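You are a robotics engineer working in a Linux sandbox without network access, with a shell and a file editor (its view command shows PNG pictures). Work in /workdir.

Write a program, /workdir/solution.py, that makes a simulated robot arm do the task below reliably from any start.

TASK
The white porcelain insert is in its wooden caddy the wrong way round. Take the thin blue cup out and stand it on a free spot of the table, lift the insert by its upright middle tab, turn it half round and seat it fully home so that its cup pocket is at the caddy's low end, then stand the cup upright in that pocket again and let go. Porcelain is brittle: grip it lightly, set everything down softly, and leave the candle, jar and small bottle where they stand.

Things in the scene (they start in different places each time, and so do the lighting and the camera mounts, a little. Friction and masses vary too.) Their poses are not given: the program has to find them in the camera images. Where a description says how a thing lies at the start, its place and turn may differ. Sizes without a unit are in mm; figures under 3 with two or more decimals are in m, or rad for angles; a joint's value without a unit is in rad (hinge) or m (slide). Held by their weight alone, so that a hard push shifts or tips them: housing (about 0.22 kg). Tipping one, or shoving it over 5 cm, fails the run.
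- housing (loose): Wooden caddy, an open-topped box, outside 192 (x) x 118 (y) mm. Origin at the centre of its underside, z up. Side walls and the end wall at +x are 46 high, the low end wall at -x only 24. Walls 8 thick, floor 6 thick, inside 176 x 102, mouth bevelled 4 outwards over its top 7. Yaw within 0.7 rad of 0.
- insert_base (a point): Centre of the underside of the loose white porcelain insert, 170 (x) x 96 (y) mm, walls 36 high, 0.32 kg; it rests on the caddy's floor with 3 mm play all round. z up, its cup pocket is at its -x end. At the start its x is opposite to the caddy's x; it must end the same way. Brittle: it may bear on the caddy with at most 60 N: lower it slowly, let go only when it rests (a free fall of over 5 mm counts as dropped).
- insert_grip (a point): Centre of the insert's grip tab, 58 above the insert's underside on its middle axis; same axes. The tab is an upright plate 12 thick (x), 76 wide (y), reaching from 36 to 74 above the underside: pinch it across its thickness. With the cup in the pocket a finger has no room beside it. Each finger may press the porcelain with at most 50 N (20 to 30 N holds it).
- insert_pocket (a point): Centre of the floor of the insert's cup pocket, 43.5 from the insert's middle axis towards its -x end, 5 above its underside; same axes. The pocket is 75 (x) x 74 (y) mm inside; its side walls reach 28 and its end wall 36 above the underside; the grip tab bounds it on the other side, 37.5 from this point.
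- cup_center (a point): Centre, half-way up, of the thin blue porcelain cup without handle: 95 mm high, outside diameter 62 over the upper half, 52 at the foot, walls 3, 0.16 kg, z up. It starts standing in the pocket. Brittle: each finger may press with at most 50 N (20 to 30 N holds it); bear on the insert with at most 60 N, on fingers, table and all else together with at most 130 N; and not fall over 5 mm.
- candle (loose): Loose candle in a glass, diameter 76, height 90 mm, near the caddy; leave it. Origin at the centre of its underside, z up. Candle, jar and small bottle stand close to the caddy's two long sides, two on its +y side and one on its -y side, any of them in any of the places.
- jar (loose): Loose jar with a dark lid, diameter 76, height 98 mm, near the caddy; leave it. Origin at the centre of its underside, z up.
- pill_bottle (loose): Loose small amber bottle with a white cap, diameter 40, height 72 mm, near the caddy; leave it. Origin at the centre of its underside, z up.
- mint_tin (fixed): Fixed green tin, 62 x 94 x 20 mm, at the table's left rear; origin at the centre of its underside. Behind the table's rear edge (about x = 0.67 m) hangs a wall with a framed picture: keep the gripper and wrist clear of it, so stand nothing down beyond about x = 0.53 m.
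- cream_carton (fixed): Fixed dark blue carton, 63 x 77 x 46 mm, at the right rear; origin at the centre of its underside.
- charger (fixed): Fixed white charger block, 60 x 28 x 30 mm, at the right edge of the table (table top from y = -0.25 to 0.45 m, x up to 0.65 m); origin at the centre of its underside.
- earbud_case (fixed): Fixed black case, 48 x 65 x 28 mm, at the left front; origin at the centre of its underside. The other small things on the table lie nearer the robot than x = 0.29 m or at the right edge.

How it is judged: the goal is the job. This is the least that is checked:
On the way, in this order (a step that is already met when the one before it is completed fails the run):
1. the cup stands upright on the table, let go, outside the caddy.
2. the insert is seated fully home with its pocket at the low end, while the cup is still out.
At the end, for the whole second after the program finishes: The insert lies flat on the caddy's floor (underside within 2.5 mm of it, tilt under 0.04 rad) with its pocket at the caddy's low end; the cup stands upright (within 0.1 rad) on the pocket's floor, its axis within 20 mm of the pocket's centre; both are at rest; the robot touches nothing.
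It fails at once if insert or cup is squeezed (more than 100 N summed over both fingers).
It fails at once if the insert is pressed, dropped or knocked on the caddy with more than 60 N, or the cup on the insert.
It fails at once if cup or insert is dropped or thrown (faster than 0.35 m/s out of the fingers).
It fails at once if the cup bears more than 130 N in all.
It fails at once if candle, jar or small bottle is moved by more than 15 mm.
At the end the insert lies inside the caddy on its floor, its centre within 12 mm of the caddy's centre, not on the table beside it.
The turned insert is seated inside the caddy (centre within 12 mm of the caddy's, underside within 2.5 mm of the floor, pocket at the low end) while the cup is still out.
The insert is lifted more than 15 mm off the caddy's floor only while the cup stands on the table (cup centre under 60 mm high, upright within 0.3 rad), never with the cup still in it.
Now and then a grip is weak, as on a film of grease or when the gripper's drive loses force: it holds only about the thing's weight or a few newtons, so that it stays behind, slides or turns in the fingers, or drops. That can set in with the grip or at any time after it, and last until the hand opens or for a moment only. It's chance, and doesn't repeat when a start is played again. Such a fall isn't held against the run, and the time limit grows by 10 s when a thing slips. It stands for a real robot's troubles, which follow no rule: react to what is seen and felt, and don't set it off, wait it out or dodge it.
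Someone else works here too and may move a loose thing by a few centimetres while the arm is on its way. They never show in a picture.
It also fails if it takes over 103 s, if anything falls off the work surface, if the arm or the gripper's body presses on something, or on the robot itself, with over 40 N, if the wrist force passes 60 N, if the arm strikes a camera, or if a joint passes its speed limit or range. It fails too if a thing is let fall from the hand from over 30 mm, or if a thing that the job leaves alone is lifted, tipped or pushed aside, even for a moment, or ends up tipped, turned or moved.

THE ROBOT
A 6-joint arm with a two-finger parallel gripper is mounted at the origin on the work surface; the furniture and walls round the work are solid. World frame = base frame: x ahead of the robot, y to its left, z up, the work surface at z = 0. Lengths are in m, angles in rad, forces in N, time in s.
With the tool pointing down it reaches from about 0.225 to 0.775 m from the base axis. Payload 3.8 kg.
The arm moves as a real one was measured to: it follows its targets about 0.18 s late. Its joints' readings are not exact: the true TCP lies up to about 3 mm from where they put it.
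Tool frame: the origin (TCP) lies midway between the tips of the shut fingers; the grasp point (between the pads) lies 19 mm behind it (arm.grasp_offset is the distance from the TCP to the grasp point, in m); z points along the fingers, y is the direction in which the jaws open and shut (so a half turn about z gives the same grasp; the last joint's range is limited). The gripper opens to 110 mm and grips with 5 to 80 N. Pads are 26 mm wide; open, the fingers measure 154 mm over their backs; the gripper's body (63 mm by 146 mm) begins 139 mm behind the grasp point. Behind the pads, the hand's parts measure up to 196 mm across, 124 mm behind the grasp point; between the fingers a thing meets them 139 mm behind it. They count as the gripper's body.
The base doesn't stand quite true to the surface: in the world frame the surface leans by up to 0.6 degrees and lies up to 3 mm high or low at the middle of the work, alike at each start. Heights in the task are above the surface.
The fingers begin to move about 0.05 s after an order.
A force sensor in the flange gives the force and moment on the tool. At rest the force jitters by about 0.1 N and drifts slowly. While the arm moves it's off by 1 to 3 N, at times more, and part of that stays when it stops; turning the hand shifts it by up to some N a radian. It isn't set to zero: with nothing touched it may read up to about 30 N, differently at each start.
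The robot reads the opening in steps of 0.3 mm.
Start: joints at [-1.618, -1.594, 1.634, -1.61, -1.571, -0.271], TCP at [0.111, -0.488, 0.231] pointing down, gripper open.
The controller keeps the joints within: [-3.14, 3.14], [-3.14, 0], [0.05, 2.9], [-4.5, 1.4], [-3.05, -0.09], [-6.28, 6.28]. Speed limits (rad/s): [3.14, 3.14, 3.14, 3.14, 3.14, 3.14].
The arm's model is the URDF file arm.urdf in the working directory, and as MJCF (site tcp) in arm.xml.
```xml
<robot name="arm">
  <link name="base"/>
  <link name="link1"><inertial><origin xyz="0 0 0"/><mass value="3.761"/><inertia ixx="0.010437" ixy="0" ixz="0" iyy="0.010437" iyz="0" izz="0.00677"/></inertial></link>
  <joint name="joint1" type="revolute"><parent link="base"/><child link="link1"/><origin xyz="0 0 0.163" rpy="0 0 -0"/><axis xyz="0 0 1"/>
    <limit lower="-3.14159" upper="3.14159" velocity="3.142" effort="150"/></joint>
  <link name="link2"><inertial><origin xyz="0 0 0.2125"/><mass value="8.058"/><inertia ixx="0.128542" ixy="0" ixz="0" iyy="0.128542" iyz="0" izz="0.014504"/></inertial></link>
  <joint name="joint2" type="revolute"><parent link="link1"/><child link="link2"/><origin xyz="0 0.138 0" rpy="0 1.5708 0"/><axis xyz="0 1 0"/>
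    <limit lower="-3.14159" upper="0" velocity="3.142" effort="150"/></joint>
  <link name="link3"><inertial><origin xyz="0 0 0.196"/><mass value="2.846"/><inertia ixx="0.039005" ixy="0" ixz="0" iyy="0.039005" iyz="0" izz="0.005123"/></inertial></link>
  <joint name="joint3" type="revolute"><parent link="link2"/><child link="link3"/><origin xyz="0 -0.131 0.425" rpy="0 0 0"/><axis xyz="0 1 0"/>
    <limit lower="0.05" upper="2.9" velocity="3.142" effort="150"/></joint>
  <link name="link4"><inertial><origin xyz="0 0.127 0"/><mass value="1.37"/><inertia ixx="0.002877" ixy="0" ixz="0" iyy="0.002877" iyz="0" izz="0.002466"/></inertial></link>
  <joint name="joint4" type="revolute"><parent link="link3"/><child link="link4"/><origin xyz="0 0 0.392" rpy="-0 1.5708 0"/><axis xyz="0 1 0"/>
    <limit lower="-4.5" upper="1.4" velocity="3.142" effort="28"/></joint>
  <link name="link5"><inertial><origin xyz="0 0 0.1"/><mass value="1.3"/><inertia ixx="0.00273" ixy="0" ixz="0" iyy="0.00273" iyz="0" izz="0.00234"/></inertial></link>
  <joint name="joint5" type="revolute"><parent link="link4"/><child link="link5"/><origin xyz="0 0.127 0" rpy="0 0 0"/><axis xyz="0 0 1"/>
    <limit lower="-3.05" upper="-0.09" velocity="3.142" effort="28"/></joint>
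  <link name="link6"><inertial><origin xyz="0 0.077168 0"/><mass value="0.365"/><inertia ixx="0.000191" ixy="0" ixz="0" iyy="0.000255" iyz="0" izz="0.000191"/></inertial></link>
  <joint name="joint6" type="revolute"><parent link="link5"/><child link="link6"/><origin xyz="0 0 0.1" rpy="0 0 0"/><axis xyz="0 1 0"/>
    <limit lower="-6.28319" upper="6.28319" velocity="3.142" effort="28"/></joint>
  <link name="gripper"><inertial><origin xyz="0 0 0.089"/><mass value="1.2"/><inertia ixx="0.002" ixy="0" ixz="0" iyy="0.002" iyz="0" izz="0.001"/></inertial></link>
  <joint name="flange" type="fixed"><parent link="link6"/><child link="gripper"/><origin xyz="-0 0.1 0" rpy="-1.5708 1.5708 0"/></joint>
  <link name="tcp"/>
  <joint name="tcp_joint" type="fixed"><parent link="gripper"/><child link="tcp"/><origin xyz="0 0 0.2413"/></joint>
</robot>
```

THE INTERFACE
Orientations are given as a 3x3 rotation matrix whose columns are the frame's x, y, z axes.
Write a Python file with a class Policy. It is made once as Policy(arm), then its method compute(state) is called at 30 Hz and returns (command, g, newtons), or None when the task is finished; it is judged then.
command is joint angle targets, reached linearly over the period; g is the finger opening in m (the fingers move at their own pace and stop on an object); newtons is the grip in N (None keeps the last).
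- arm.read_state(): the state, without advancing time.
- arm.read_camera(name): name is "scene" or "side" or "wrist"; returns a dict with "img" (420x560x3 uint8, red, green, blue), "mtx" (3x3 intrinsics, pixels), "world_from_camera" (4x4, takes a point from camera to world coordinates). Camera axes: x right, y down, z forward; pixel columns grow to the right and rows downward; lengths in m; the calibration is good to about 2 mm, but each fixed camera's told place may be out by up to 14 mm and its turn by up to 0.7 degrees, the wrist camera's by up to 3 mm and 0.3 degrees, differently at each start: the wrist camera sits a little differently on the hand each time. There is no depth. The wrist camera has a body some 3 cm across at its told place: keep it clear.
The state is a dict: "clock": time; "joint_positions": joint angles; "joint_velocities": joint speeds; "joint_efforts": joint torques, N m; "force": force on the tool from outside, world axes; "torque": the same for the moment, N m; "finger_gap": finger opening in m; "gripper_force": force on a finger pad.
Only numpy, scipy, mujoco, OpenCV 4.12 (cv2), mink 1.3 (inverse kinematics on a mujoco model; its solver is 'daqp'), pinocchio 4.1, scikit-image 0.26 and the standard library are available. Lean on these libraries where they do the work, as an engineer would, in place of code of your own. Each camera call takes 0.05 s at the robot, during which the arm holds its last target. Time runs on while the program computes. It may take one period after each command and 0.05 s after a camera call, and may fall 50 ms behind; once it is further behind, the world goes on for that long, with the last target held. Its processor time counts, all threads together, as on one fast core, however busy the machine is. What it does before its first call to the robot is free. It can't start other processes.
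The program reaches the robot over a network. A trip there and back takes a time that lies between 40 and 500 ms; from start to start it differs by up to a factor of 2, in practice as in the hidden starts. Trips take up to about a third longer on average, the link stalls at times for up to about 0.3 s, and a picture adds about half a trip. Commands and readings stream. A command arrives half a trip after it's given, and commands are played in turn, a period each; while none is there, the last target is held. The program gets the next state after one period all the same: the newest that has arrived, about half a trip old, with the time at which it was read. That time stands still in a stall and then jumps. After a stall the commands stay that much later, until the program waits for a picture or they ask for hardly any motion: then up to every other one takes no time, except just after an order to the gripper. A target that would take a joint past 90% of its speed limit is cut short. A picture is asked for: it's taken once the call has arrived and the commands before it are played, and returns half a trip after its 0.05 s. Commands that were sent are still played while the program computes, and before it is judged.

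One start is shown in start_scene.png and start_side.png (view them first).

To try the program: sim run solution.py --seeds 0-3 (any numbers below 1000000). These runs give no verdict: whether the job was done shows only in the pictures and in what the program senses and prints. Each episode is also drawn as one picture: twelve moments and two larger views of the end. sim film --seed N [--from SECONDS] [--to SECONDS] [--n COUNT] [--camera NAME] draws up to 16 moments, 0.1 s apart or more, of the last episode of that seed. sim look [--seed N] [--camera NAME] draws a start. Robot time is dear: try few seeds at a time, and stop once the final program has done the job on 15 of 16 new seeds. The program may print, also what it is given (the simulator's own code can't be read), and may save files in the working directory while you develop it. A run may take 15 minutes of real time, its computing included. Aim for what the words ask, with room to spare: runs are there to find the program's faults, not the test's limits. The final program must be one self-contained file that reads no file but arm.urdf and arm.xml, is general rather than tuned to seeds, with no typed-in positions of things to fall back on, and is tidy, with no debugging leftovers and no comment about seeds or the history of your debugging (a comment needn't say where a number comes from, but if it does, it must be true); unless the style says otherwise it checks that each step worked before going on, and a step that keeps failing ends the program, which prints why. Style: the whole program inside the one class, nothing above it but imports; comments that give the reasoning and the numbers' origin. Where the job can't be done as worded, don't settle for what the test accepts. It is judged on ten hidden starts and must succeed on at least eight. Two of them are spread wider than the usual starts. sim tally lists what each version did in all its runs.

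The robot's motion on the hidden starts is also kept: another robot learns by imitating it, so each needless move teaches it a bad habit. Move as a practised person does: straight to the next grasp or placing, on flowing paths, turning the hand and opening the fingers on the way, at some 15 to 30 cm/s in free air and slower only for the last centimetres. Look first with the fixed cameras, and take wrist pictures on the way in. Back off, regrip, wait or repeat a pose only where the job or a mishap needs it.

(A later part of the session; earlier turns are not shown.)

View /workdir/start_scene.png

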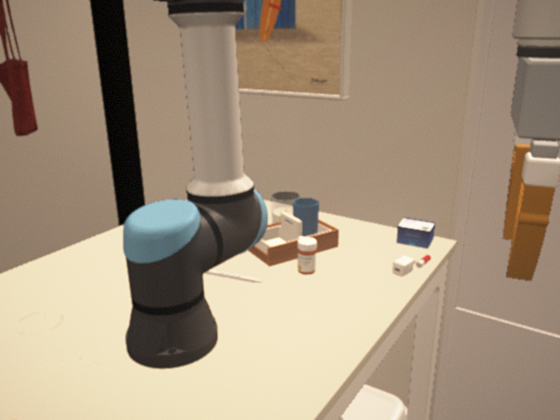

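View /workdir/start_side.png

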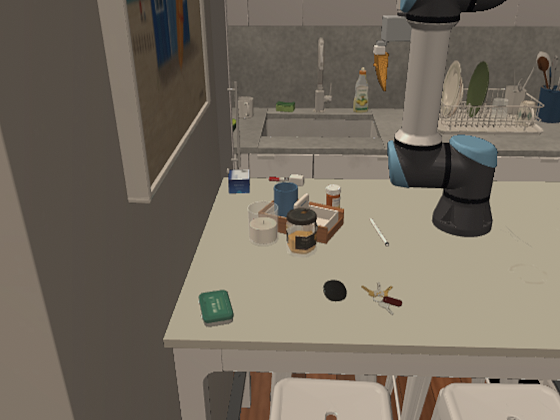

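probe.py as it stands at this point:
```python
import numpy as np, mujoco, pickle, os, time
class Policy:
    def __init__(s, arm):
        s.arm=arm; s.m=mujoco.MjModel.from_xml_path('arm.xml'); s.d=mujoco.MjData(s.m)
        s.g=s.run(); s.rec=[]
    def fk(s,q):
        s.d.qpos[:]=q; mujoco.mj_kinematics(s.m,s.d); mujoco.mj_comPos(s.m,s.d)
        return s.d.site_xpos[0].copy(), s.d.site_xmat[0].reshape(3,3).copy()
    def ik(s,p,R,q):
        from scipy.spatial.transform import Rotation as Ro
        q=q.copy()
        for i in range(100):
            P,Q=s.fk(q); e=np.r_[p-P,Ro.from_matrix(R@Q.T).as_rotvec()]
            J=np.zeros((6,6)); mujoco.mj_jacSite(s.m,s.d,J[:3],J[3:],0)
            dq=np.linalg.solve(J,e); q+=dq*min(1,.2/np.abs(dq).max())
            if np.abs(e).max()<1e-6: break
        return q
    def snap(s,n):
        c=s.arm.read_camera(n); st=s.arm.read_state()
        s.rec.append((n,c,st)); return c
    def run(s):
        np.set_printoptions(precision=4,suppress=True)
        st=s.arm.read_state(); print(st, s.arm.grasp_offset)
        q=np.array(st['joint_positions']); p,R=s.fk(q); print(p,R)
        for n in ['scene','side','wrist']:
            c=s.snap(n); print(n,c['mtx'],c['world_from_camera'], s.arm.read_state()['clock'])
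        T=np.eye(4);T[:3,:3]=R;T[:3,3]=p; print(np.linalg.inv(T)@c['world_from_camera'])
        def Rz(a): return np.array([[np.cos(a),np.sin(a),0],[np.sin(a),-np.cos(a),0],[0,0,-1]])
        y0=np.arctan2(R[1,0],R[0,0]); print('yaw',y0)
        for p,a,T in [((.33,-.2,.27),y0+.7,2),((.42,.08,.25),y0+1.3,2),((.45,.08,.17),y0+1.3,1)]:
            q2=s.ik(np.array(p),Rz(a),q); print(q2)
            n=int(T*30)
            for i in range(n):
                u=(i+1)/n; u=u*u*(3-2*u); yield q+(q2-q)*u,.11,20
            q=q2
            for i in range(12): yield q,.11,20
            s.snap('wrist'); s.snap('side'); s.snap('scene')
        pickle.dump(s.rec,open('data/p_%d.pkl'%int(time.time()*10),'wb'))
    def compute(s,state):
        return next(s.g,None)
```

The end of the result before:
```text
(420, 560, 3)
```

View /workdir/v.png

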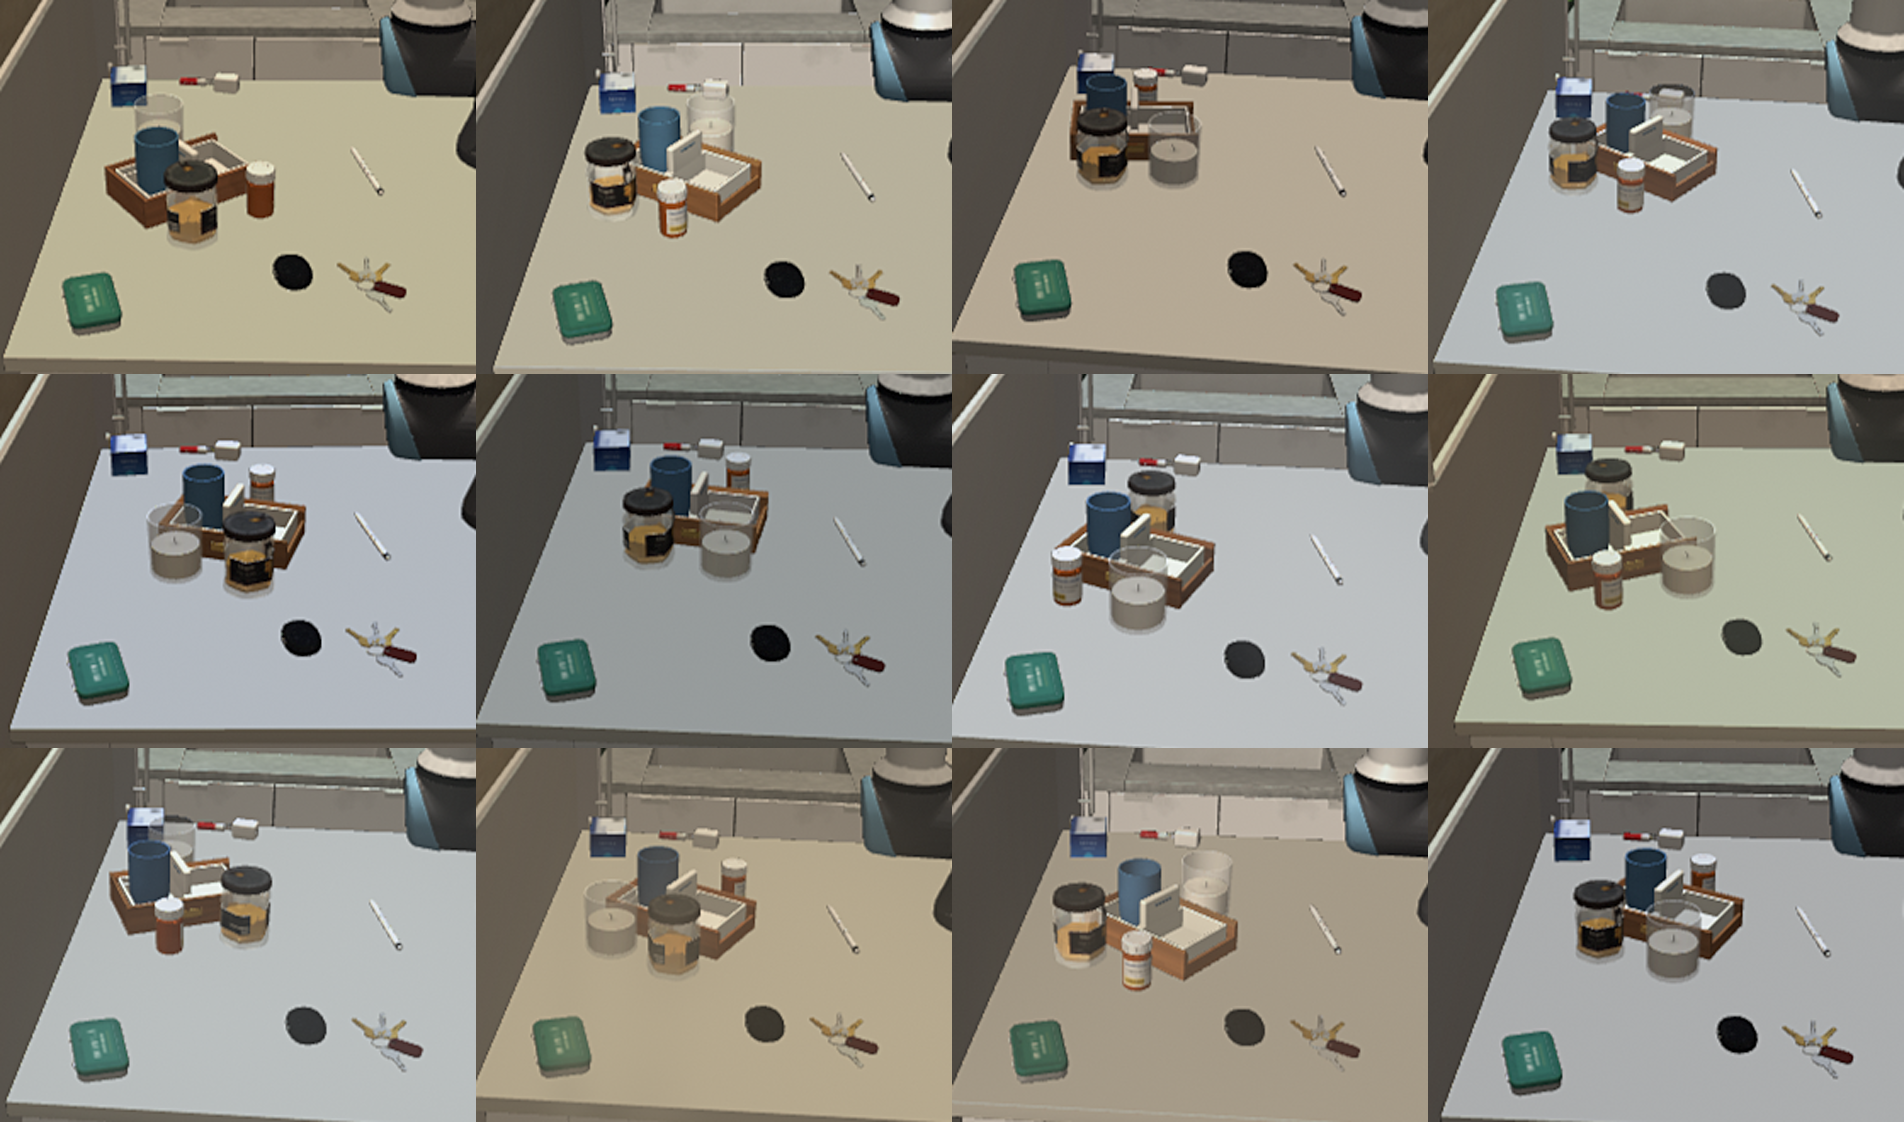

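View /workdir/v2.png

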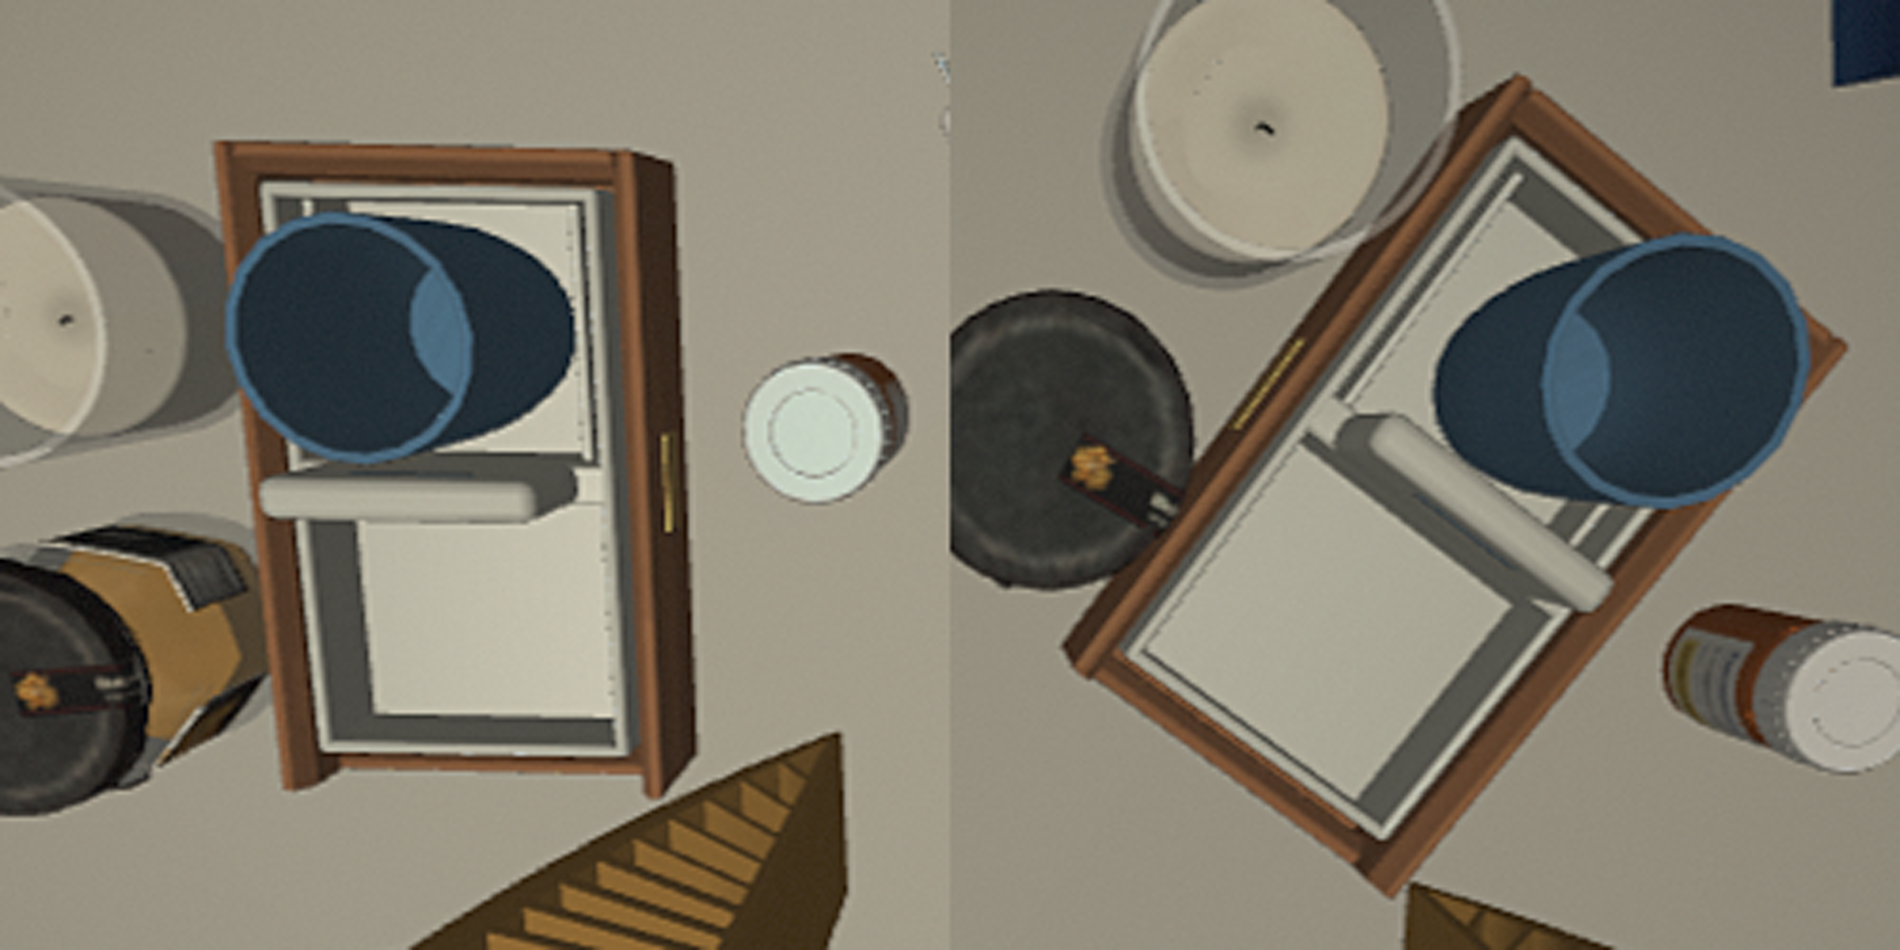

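```bash
cd /workdir; python - <<'E'
s=open('probe.py').read()
a=s.index("    def run(s):"); b=s.index("    def compute")
s=s[:a]+'''    def run(s):
        np.set_printoptions(precision=4,suppress=True)
        st=s.arm.read_state(); s.log=[]
        q=np.array(st['joint_positions']); p,R=s.fk(q)
        for n in ['side','wrist']: c=s.snap(n)
        T=np.eye(4);T[:3,:3]=R;T[:3,3]=p; print((np.linalg.inv(T)@c['world_from_camera'])[:3].ravel(), c['mtx'].ravel())
        def Rz(a): return np.array([[np.cos(a),np.sin(a),0],[np.sin(a),-np.cos(a),0],[0,0,-1]])
        for p,a,T,g in [((.45,-.06,.23),0,2.6,.11),((.51,.04,.14),0,1,.085),((.47,.04,.14),1.57,1.2,.04),((.47,.04,.14),-1.57,2.2,0.012)]:
            q2=s.ik(np.array(p),Rz(a),q)
            n=int(T*30)
            for i in range(n):
                u=(i+1)/n; u=u*u*(3-2*u); s.log.append((s.st,q+(q2-q)*u,g)); yield q+(q2-q)*u,g,20
            q=q2
            s.snap('wrist')
            for i in range(12): s.log.append((s.st,q,g)); yield q,g,20
            s.snap('wrist')
        t=int(time.time()*10)
        pickle.dump(s.rec,open('data/q_%d.pkl'%t,'wb')); pickle.dump(s.log,open('data/l_%d.pkl'%t,'wb')); print(t)
    def compute(s,state):
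        s.st=state
        return next(s.g,None)
'''
open('probe.py','w').write(s)
E
sim run probe.py --seeds 3; sim run probe.py --seeds 8;  sim run probe.py --seeds 10; python - <<'E'
import pickle,glob,cv2,numpy as np
rows=[]
for f in sorted(glob.glob('data/q_*')):
    r=pickle.load(open(f,'rb')); rows.append(np.hstack([r[i][1]['img'][...,::-1] for i in (2,4,6,9)]))
cv2.imwrite('v.png',np.vstack(rows))
E
```

View /workdir/v.png

```text
seed 3: ran (12.74 s)
  peaks (forces smoothed over 0.04 s; joint_speed as a share of its limit): {'wrist_N': 0.95, 'joint_speed': 0.67}
  printed:
    [-0.0004  0.9718  0.2357 -0.0773 -1.     -0.     -0.0017  0.0187 -0.0017
     -0.2357  0.9718 -0.2206] [395.1768   0.     282.9198   0.     395.1768 209.3339   0.       0.
       1.    ]
    17992141564
seed 3 drawn, picture: /workdir/pics/film_2_3.png
1 run
seed 8: ran (12.93 s)
  peaks (forces smoothed over 0.04 s; joint_speed as a share of its limit): {'wrist_N': 2.35, 'joint_speed': 0.67}
  printed:
    [-0.0005  0.9718  0.2357 -0.0773 -1.     -0.0001 -0.0017  0.0187 -0.0016
     -0.2357  0.9718 -0.2206] [395.1768   0.     282.9198   0.     395.1768 209.3339   0.       0.
       1.    ]
    17992141688
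seed 8 drawn, picture: /workdir/pics/film_3_8.png
1 run
seed 10: ran (11.95 s)
  peaks (forces smoothed over 0.04 s; joint_speed as a share of its limit): {'wrist_N': 1.43, 'joint_speed': 0.67}
  printed:
    [-0.0004  0.9718  0.2356 -0.0773 -1.     -0.     -0.0017  0.0187 -0.0017
     -0.2356  0.9718 -0.2206] [395.1768   0.     282.9198   0.     395.1768 209.3339   0.       0.
       1.    ]
    17992141797
seed 10 drawn, picture: /workdir/pics/film_4_10.png
1 run
```

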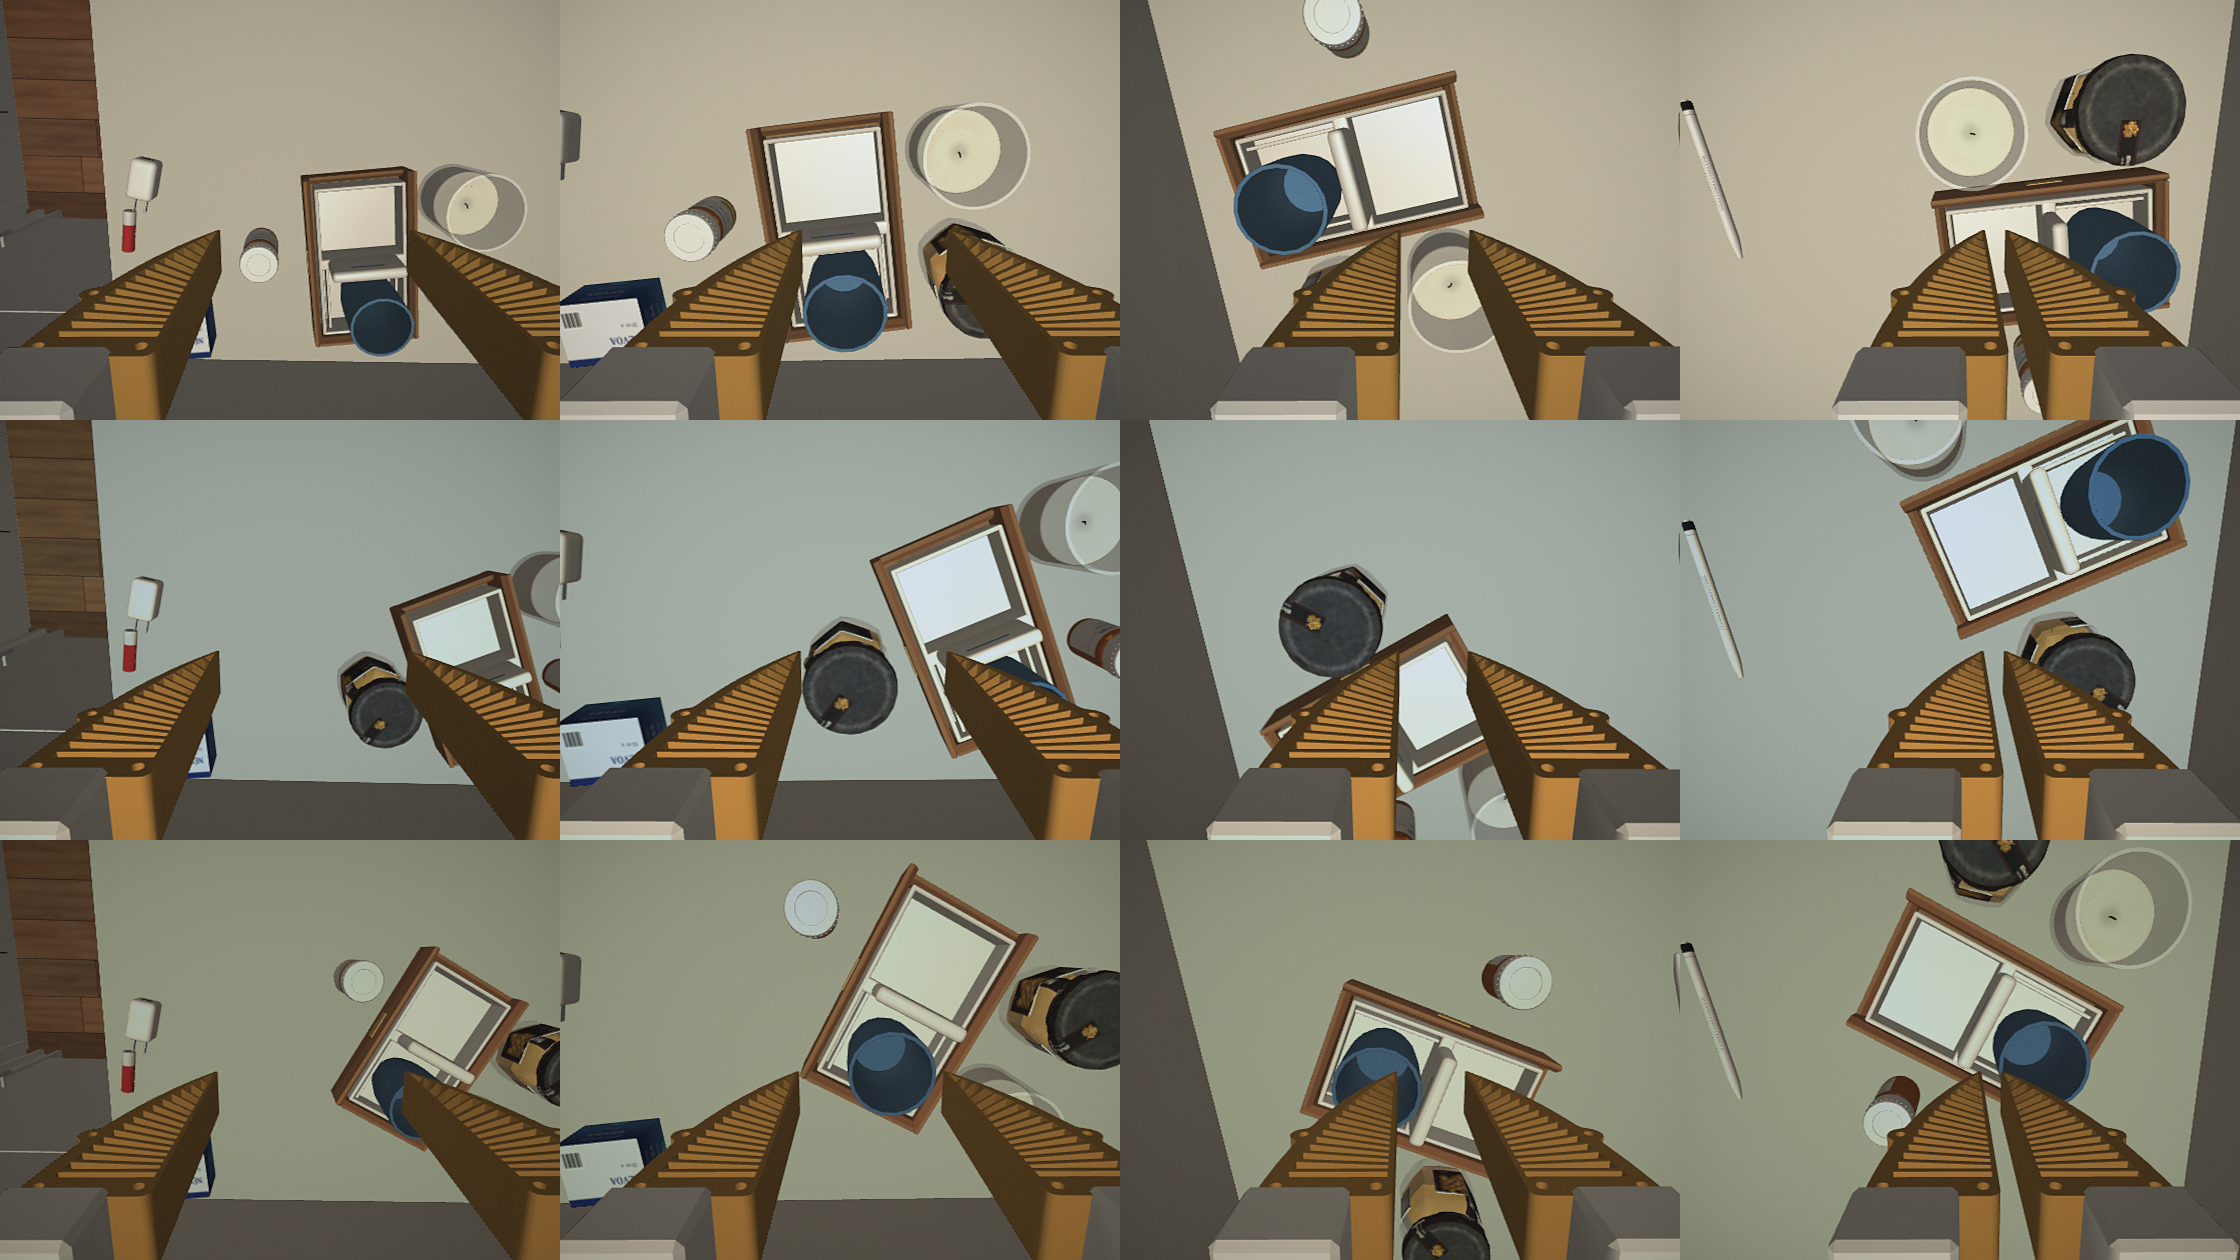

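```bash
cd /workdir; python - <<'E'
import pickle,glob,cv2,numpy as np
np.set_printoptions(precision=3,suppress=True,linewidth=160)
l=pickle.load(open(sorted(glob.glob('data/l_*'))[0],'rb'))
for i in list(range(0,12,2))+list(range(30,130,3)):
    st,q,g=l[i]; print(i,round(st['clock'],3),q[[0,2,5]],st['joint_positions'][[0,2,5]],st['force'],round(st['finger_gap'],4),g)
rows=[]
for f in sorted(glob.glob('data/q_*')):
    r=pickle.load(open(f,'rb')); 
    rows.append(np.hstack([r[1][1]['img'][215:300,190:250,::-1],r[1][1]['img'][215:300,390:450,::-1],r[3][1]['img'][215:300,190:250,::-1],r[3][1]['img'][215:300,390:450,::-1],r[9][1]['img'][215:300,280:350,::-1]]))
    print([round(x[2]['finger_gap'],4) for x in r])
cv2.imwrite('v.png',cv2.resize(np.vstack(rows),None,fx=5,fy=5,interpolation=cv2.INTER_NEAREST))
E
```

View /workdir/v.png

```text
0 0.0 [-1.618  1.634 -0.27 ] [-1.618  1.634 -0.271] [1.956 0.086 0.366] 0.1106 0.11
2 0.525 [-1.613  1.634 -0.258] [-1.618  1.634 -0.271] [ 1.822 -0.088  0.458] 0.1106 0.11
4 0.583 [-1.604  1.635 -0.236] [-1.618  1.634 -0.271] [ 1.594 -0.104  0.446] 0.1106 0.11
6 0.658 [-1.591  1.636 -0.204] [-1.618  1.634 -0.271] [2.016 0.171 0.427] 0.1103 0.11
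8 0.717 [-1.575  1.638 -0.161] [-1.618  1.634 -0.271] [ 1.655  0.104 -0.007] 0.11 0.11
10 0.783 [-1.554  1.64  -0.11 ] [-1.617  1.634 -0.267] [ 1.145  0.326 -0.173] 0.11 0.11
30 1.45 [-1.205  1.671  0.767] [-1.426  1.651  0.212] [ 2.883 -1.503  0.542] 0.11 0.11
33 1.55 [-1.139  1.677  0.934] [-1.372  1.656  0.347] [ 2.374 -2.732 -0.084] 0.11 0.11
36 1.65 [-1.071  1.683  1.105] [-1.314  1.661  0.493] [ 1.012 -1.472  0.822] 0.11 0.11
39 1.75 [-1.002  1.689  1.276] [-1.253  1.667  0.648] [ 2.973 -2.551  1.177] 0.11 0.11
42 1.85 [-0.934  1.695  1.448] [-1.188  1.672  0.81 ] [ 1.978 -3.344  0.503] 0.11 0.11
45 1.958 [-0.867  1.701  1.616] [-1.116  1.679  0.991] [ 3.683 -3.399 -0.062] 0.11 0.11
48 2.058 [-0.802  1.707  1.78 ] [-1.048  1.685  1.161] [ 1.188 -1.86   0.688] 0.11 0.11
51 2.15 [-0.74   1.713  1.937] [-0.986  1.691  1.318] [ 1.744 -2.065  0.892] 0.11 0.11
54 2.25 [-0.681  1.718  2.085] [-0.919  1.697  1.487] [ 3.356 -2.302  0.538] 0.11 0.11
57 2.35 [-0.626  1.723  2.222] [-0.852  1.703  1.653] [ 3.36  -1.734  0.096] 0.11 0.11
60 2.442 [-0.577  1.727  2.346] [-0.793  1.708  1.801] [ 2.182 -3.976  1.045] 0.11 0.11
63 2.558 [-0.533  1.731  2.456] [-0.722  1.714  1.981] [ 1.865 -2.625  0.48 ] 0.11 0.11
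66 2.658 [-0.496  1.734  2.548] [-0.665  1.719  2.124] [ 3.502 -2.771 -1.324] 0.11 0.11
69 2.758 [-0.467  1.737  2.622] [-0.612  1.724  2.256] [ 2.636 -2.726  0.706] 0.11 0.11
72 2.858 [-0.446  1.739  2.674] [-0.565  1.728  2.375] [ 2.532 -3.601 -0.003] 0.11 0.11
75 2.958 [-0.434  1.74   2.704] [-0.524  1.732  2.478] [ 2.452 -3.603 -0.259] 0.11 0.11
78 3.058 [-0.432  1.74   2.709] [-0.49   1.735  2.563] [ 1.197 -3.638 -0.174] 0.11 0.11
81 3.433 [-0.432  1.74   2.709] [-0.435  1.74   2.703] [ 1.305 -3.639  0.212] 0.11 0.11
84 3.533 [-0.432  1.74   2.709] [-0.433  1.74   2.707] [ 1.701 -3.898  0.069] 0.11 0.11
87 3.642 [-0.432  1.74   2.709] [-0.432  1.74   2.709] [ 1.718 -3.79   0.065] 0.11 0.11
90 3.733 [-0.431  1.74   2.71 ] [-0.432  1.74   2.709] [ 1.679 -4.002  0.089] 0.11 0.085
93 4.117 [-0.42   1.743  2.721] [-0.432  1.74   2.709] [ 1.363 -3.747 -0.047] 0.11 0.085
96 4.217 [-0.398  1.749  2.743] [-0.432  1.74   2.709] [ 1.515 -3.741 -0.129] 0.1084 0.085
99 4.308 [-0.369  1.758  2.773] [-0.431  1.74   2.711] [ 1.312 -4.348  0.391] 0.0897 0.085
102 4.417 [-0.334  1.767  2.808] [-0.423  1.743  2.718] [ 0.947 -3.829  0.864] 0.0856 0.085
105 4.517 [-0.297  1.777  2.844] [-0.407  1.747  2.735] [ 0.664 -3.575  0.203] 0.085 0.085
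108 4.608 [-0.262  1.787  2.88 ] [-0.385  1.753  2.757] [ 1.463 -3.76   0.824] 0.085 0.085
111 4.708 [-0.23   1.795  2.912] [-0.355  1.761  2.787] [ 2.043 -3.343  0.348] 0.085 0.085
114 4.8 [-0.205  1.802  2.937] [-0.324  1.77   2.818] [ 1.393 -3.609 -1.12 ] 0.085 0.085
117 4.917 [-0.19   1.806  2.952] [-0.283  1.781  2.858] [ 1.483 -3.202 -0.673] 0.085 0.085
120 5.017 [-0.187  1.807  2.955] [-0.251  1.789  2.89 ] [ 2.273 -3.442 -0.287] 0.085 0.085
123 5.392 [-0.187  1.807  2.955] [-0.19   1.806  2.952] [ 1.494 -3.527  0.257] 0.085 0.085
126 5.475 [-0.187  1.807  2.955] [-0.188  1.807  2.953] [ 1.373 -3.658 -0.251] 0.085 0.085
129 5.583 [-0.187  1.807  2.955] [-0.187  1.807  2.954] [ 1.742 -3.548  0.232] 0.085 0.085
[0.1106, 0.1106, 0.11, 0.11, 0.085, 0.085, 0.0401, 0.0401, 0.012, 0.012]
[0.1106, 0.1106, 0.11, 0.11, 0.085, 0.085, 0.0401, 0.0401, 0.012, 0.012]
[0.1106, 0.1106, 0.11, 0.11, 0.085, 0.085, 0.0401, 0.0401, 0.012, 0.012]
```

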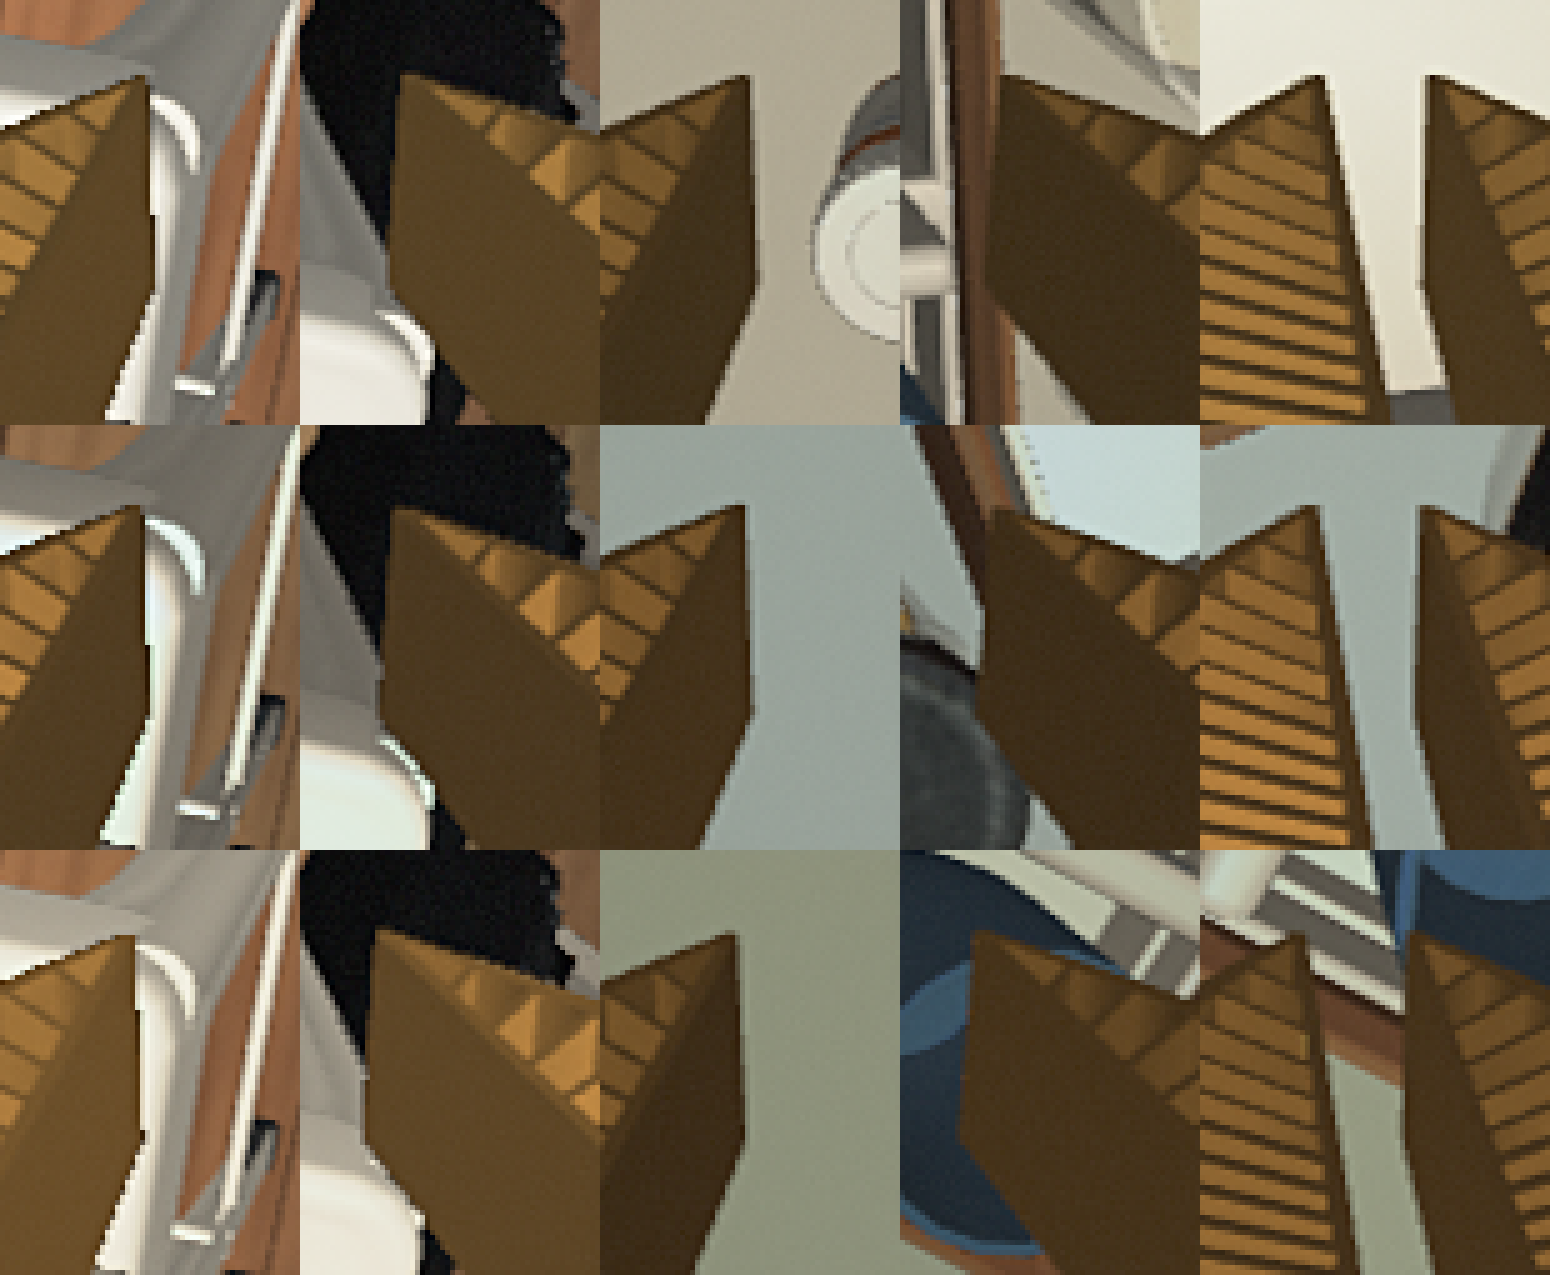

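```bash
cd /workdir; python - <<'E'
import pickle,glob,cv2,numpy as np
np.set_printoptions(precision=1,suppress=True,linewidth=160)
M=np.array([[-0.0004,0.9718,0.2357,-0.0773],[-1,0,-0.0017,0.0187],[-0.0016,-0.2357,0.9718,-0.2206]])
K=np.array([[395.1768,0,282.9198],[0,395.1768,209.3339],[0,0,1]])
def pr(p): c=(np.array(p)-M[:,3])@M[:,:3]; c=K@c; return c[:2]/c[2]
for p in [(-.013,.055,0),(.013,.055,0),(-.013,-.055,0),(.013,-.055,0),(.013,.055,-.05),(-.013,.055,-.05)]: print(p,pr(p))
for f in sorted(glob.glob('data/[pq]_*')):
  r=pickle.load(open(f,'rb'))
  i=3
  im=r[i][1]['img'].astype(float); print(f)
  # left finger silhouette
  for u in range(214,90,-12):
    col=im[215:330,u,2]; g=np.diff(col); k=np.argmax(g<-25); 
    w=np.clip(-g[k-1:k+3],0,None); v=215+(w*(np.arange(k-1,k+3)+.5)).sum()/w.sum()
    d=M[:,:3]@np.linalg.inv(K)@[u,v,1]; P=M[:,3]+d*(-.013-M[0,3])/d[0]; print(P[1:]*1000,end='')
  print()
rows=[]
for f in sorted(glob.glob('data/q_*')):
    r=pickle.load(open(f,'rb')); o=[]
    for i in (0,4):
        im=r[i][1]['img'].astype(np.float32); t=np.median(im[260:330,330:560].reshape(-1,3),0) if i==0 else np.median(im[:200].reshape(-1,3),0)
        L=np.log((im+4)/(t+4)); a=L[...,0]-L[...,1]; b=L[...,1]-L[...,2]
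        o.append(np.clip(np.dstack([-(a+b)*300,b*300,a*400]),0,255).astype(np.uint8))
        if i==4:
            for nm,(u,v) in dict(f1=(215,270),f2=(120,300),f3=(170,380)).items(): print(nm,np.round(100*a[v,u]),np.round(100*b[v,u]),end=' ')
            print(t)
    rows.append(np.hstack(o+[r[4][1]['img'][...,::-1]]))
cv2.imwrite('v.png',np.vstack(rows))
E
```

View /workdir/v.png

```text
(-0.013, 0.055, 0) [219.8 227.4]
(0.013, 0.055, 0) [221.4 269.3]
(-0.013, -0.055, 0) [409.1 227.4]
(0.013, -0.055, 0) [405.8 269.3]
(0.013, 0.055, -0.05) [205.6 309.8]
(-0.013, 0.055, -0.05) [203. 258.]
data/p_17992139952.pkl
[ 56.1 -13.4][ 61.  -21.7][ 65.4 -30.4][ 69.4 -38.3][ 72.9 -46.4][92.6 -1.7][99.6 -1.5][106.7  -1.1][113.8  -0.5][120.9  -0.2][119.1 -19.2]
data/q_17992141564.pkl
[57.2 -6.6][ 62.3 -15.2][ 66.8 -23.9][ 71. -32.][ 74.5 -40.9][ 77.9 -48.3][ 80.6 -56.5][ 83.2 -63.9][112.2  -4.5][ 92.8 -65.1][ 90.2 -81.5]
data/q_17992141688.pkl
[57.  -7.7][ 62.1 -16.1][ 66.7 -24.7][ 70.9 -32.7][ 74.5 -40.9][ 77.8 -48.6][ 80.6 -56.5][ 83.2 -64. ][112.7  -3.4][100.6 -47. ][ 90.2 -81.5]
data/q_17992141797.pkl
[57. -8.][ 62.  -16.5][ 66.7 -24.7][ 70.7 -33.1][ 74.3 -41.6][ 77.7 -49.1][ 80.5 -57. ][ 82.9 -64.5][111.6  -6. ][ 91.1 -69. ][ 89.9 -82.4]
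f1 25.0 53.0 f2 22.0 38.0 f3 27.0 56.0 [181. 173. 152.]
f1 39.0 58.0 f2 34.0 53.0 f3 40.0 63.0 [158. 168. 160.]
f1 35.0 51.0 f2 34.0 38.0 f3 36.0 51.0 [142. 146. 124.]
```

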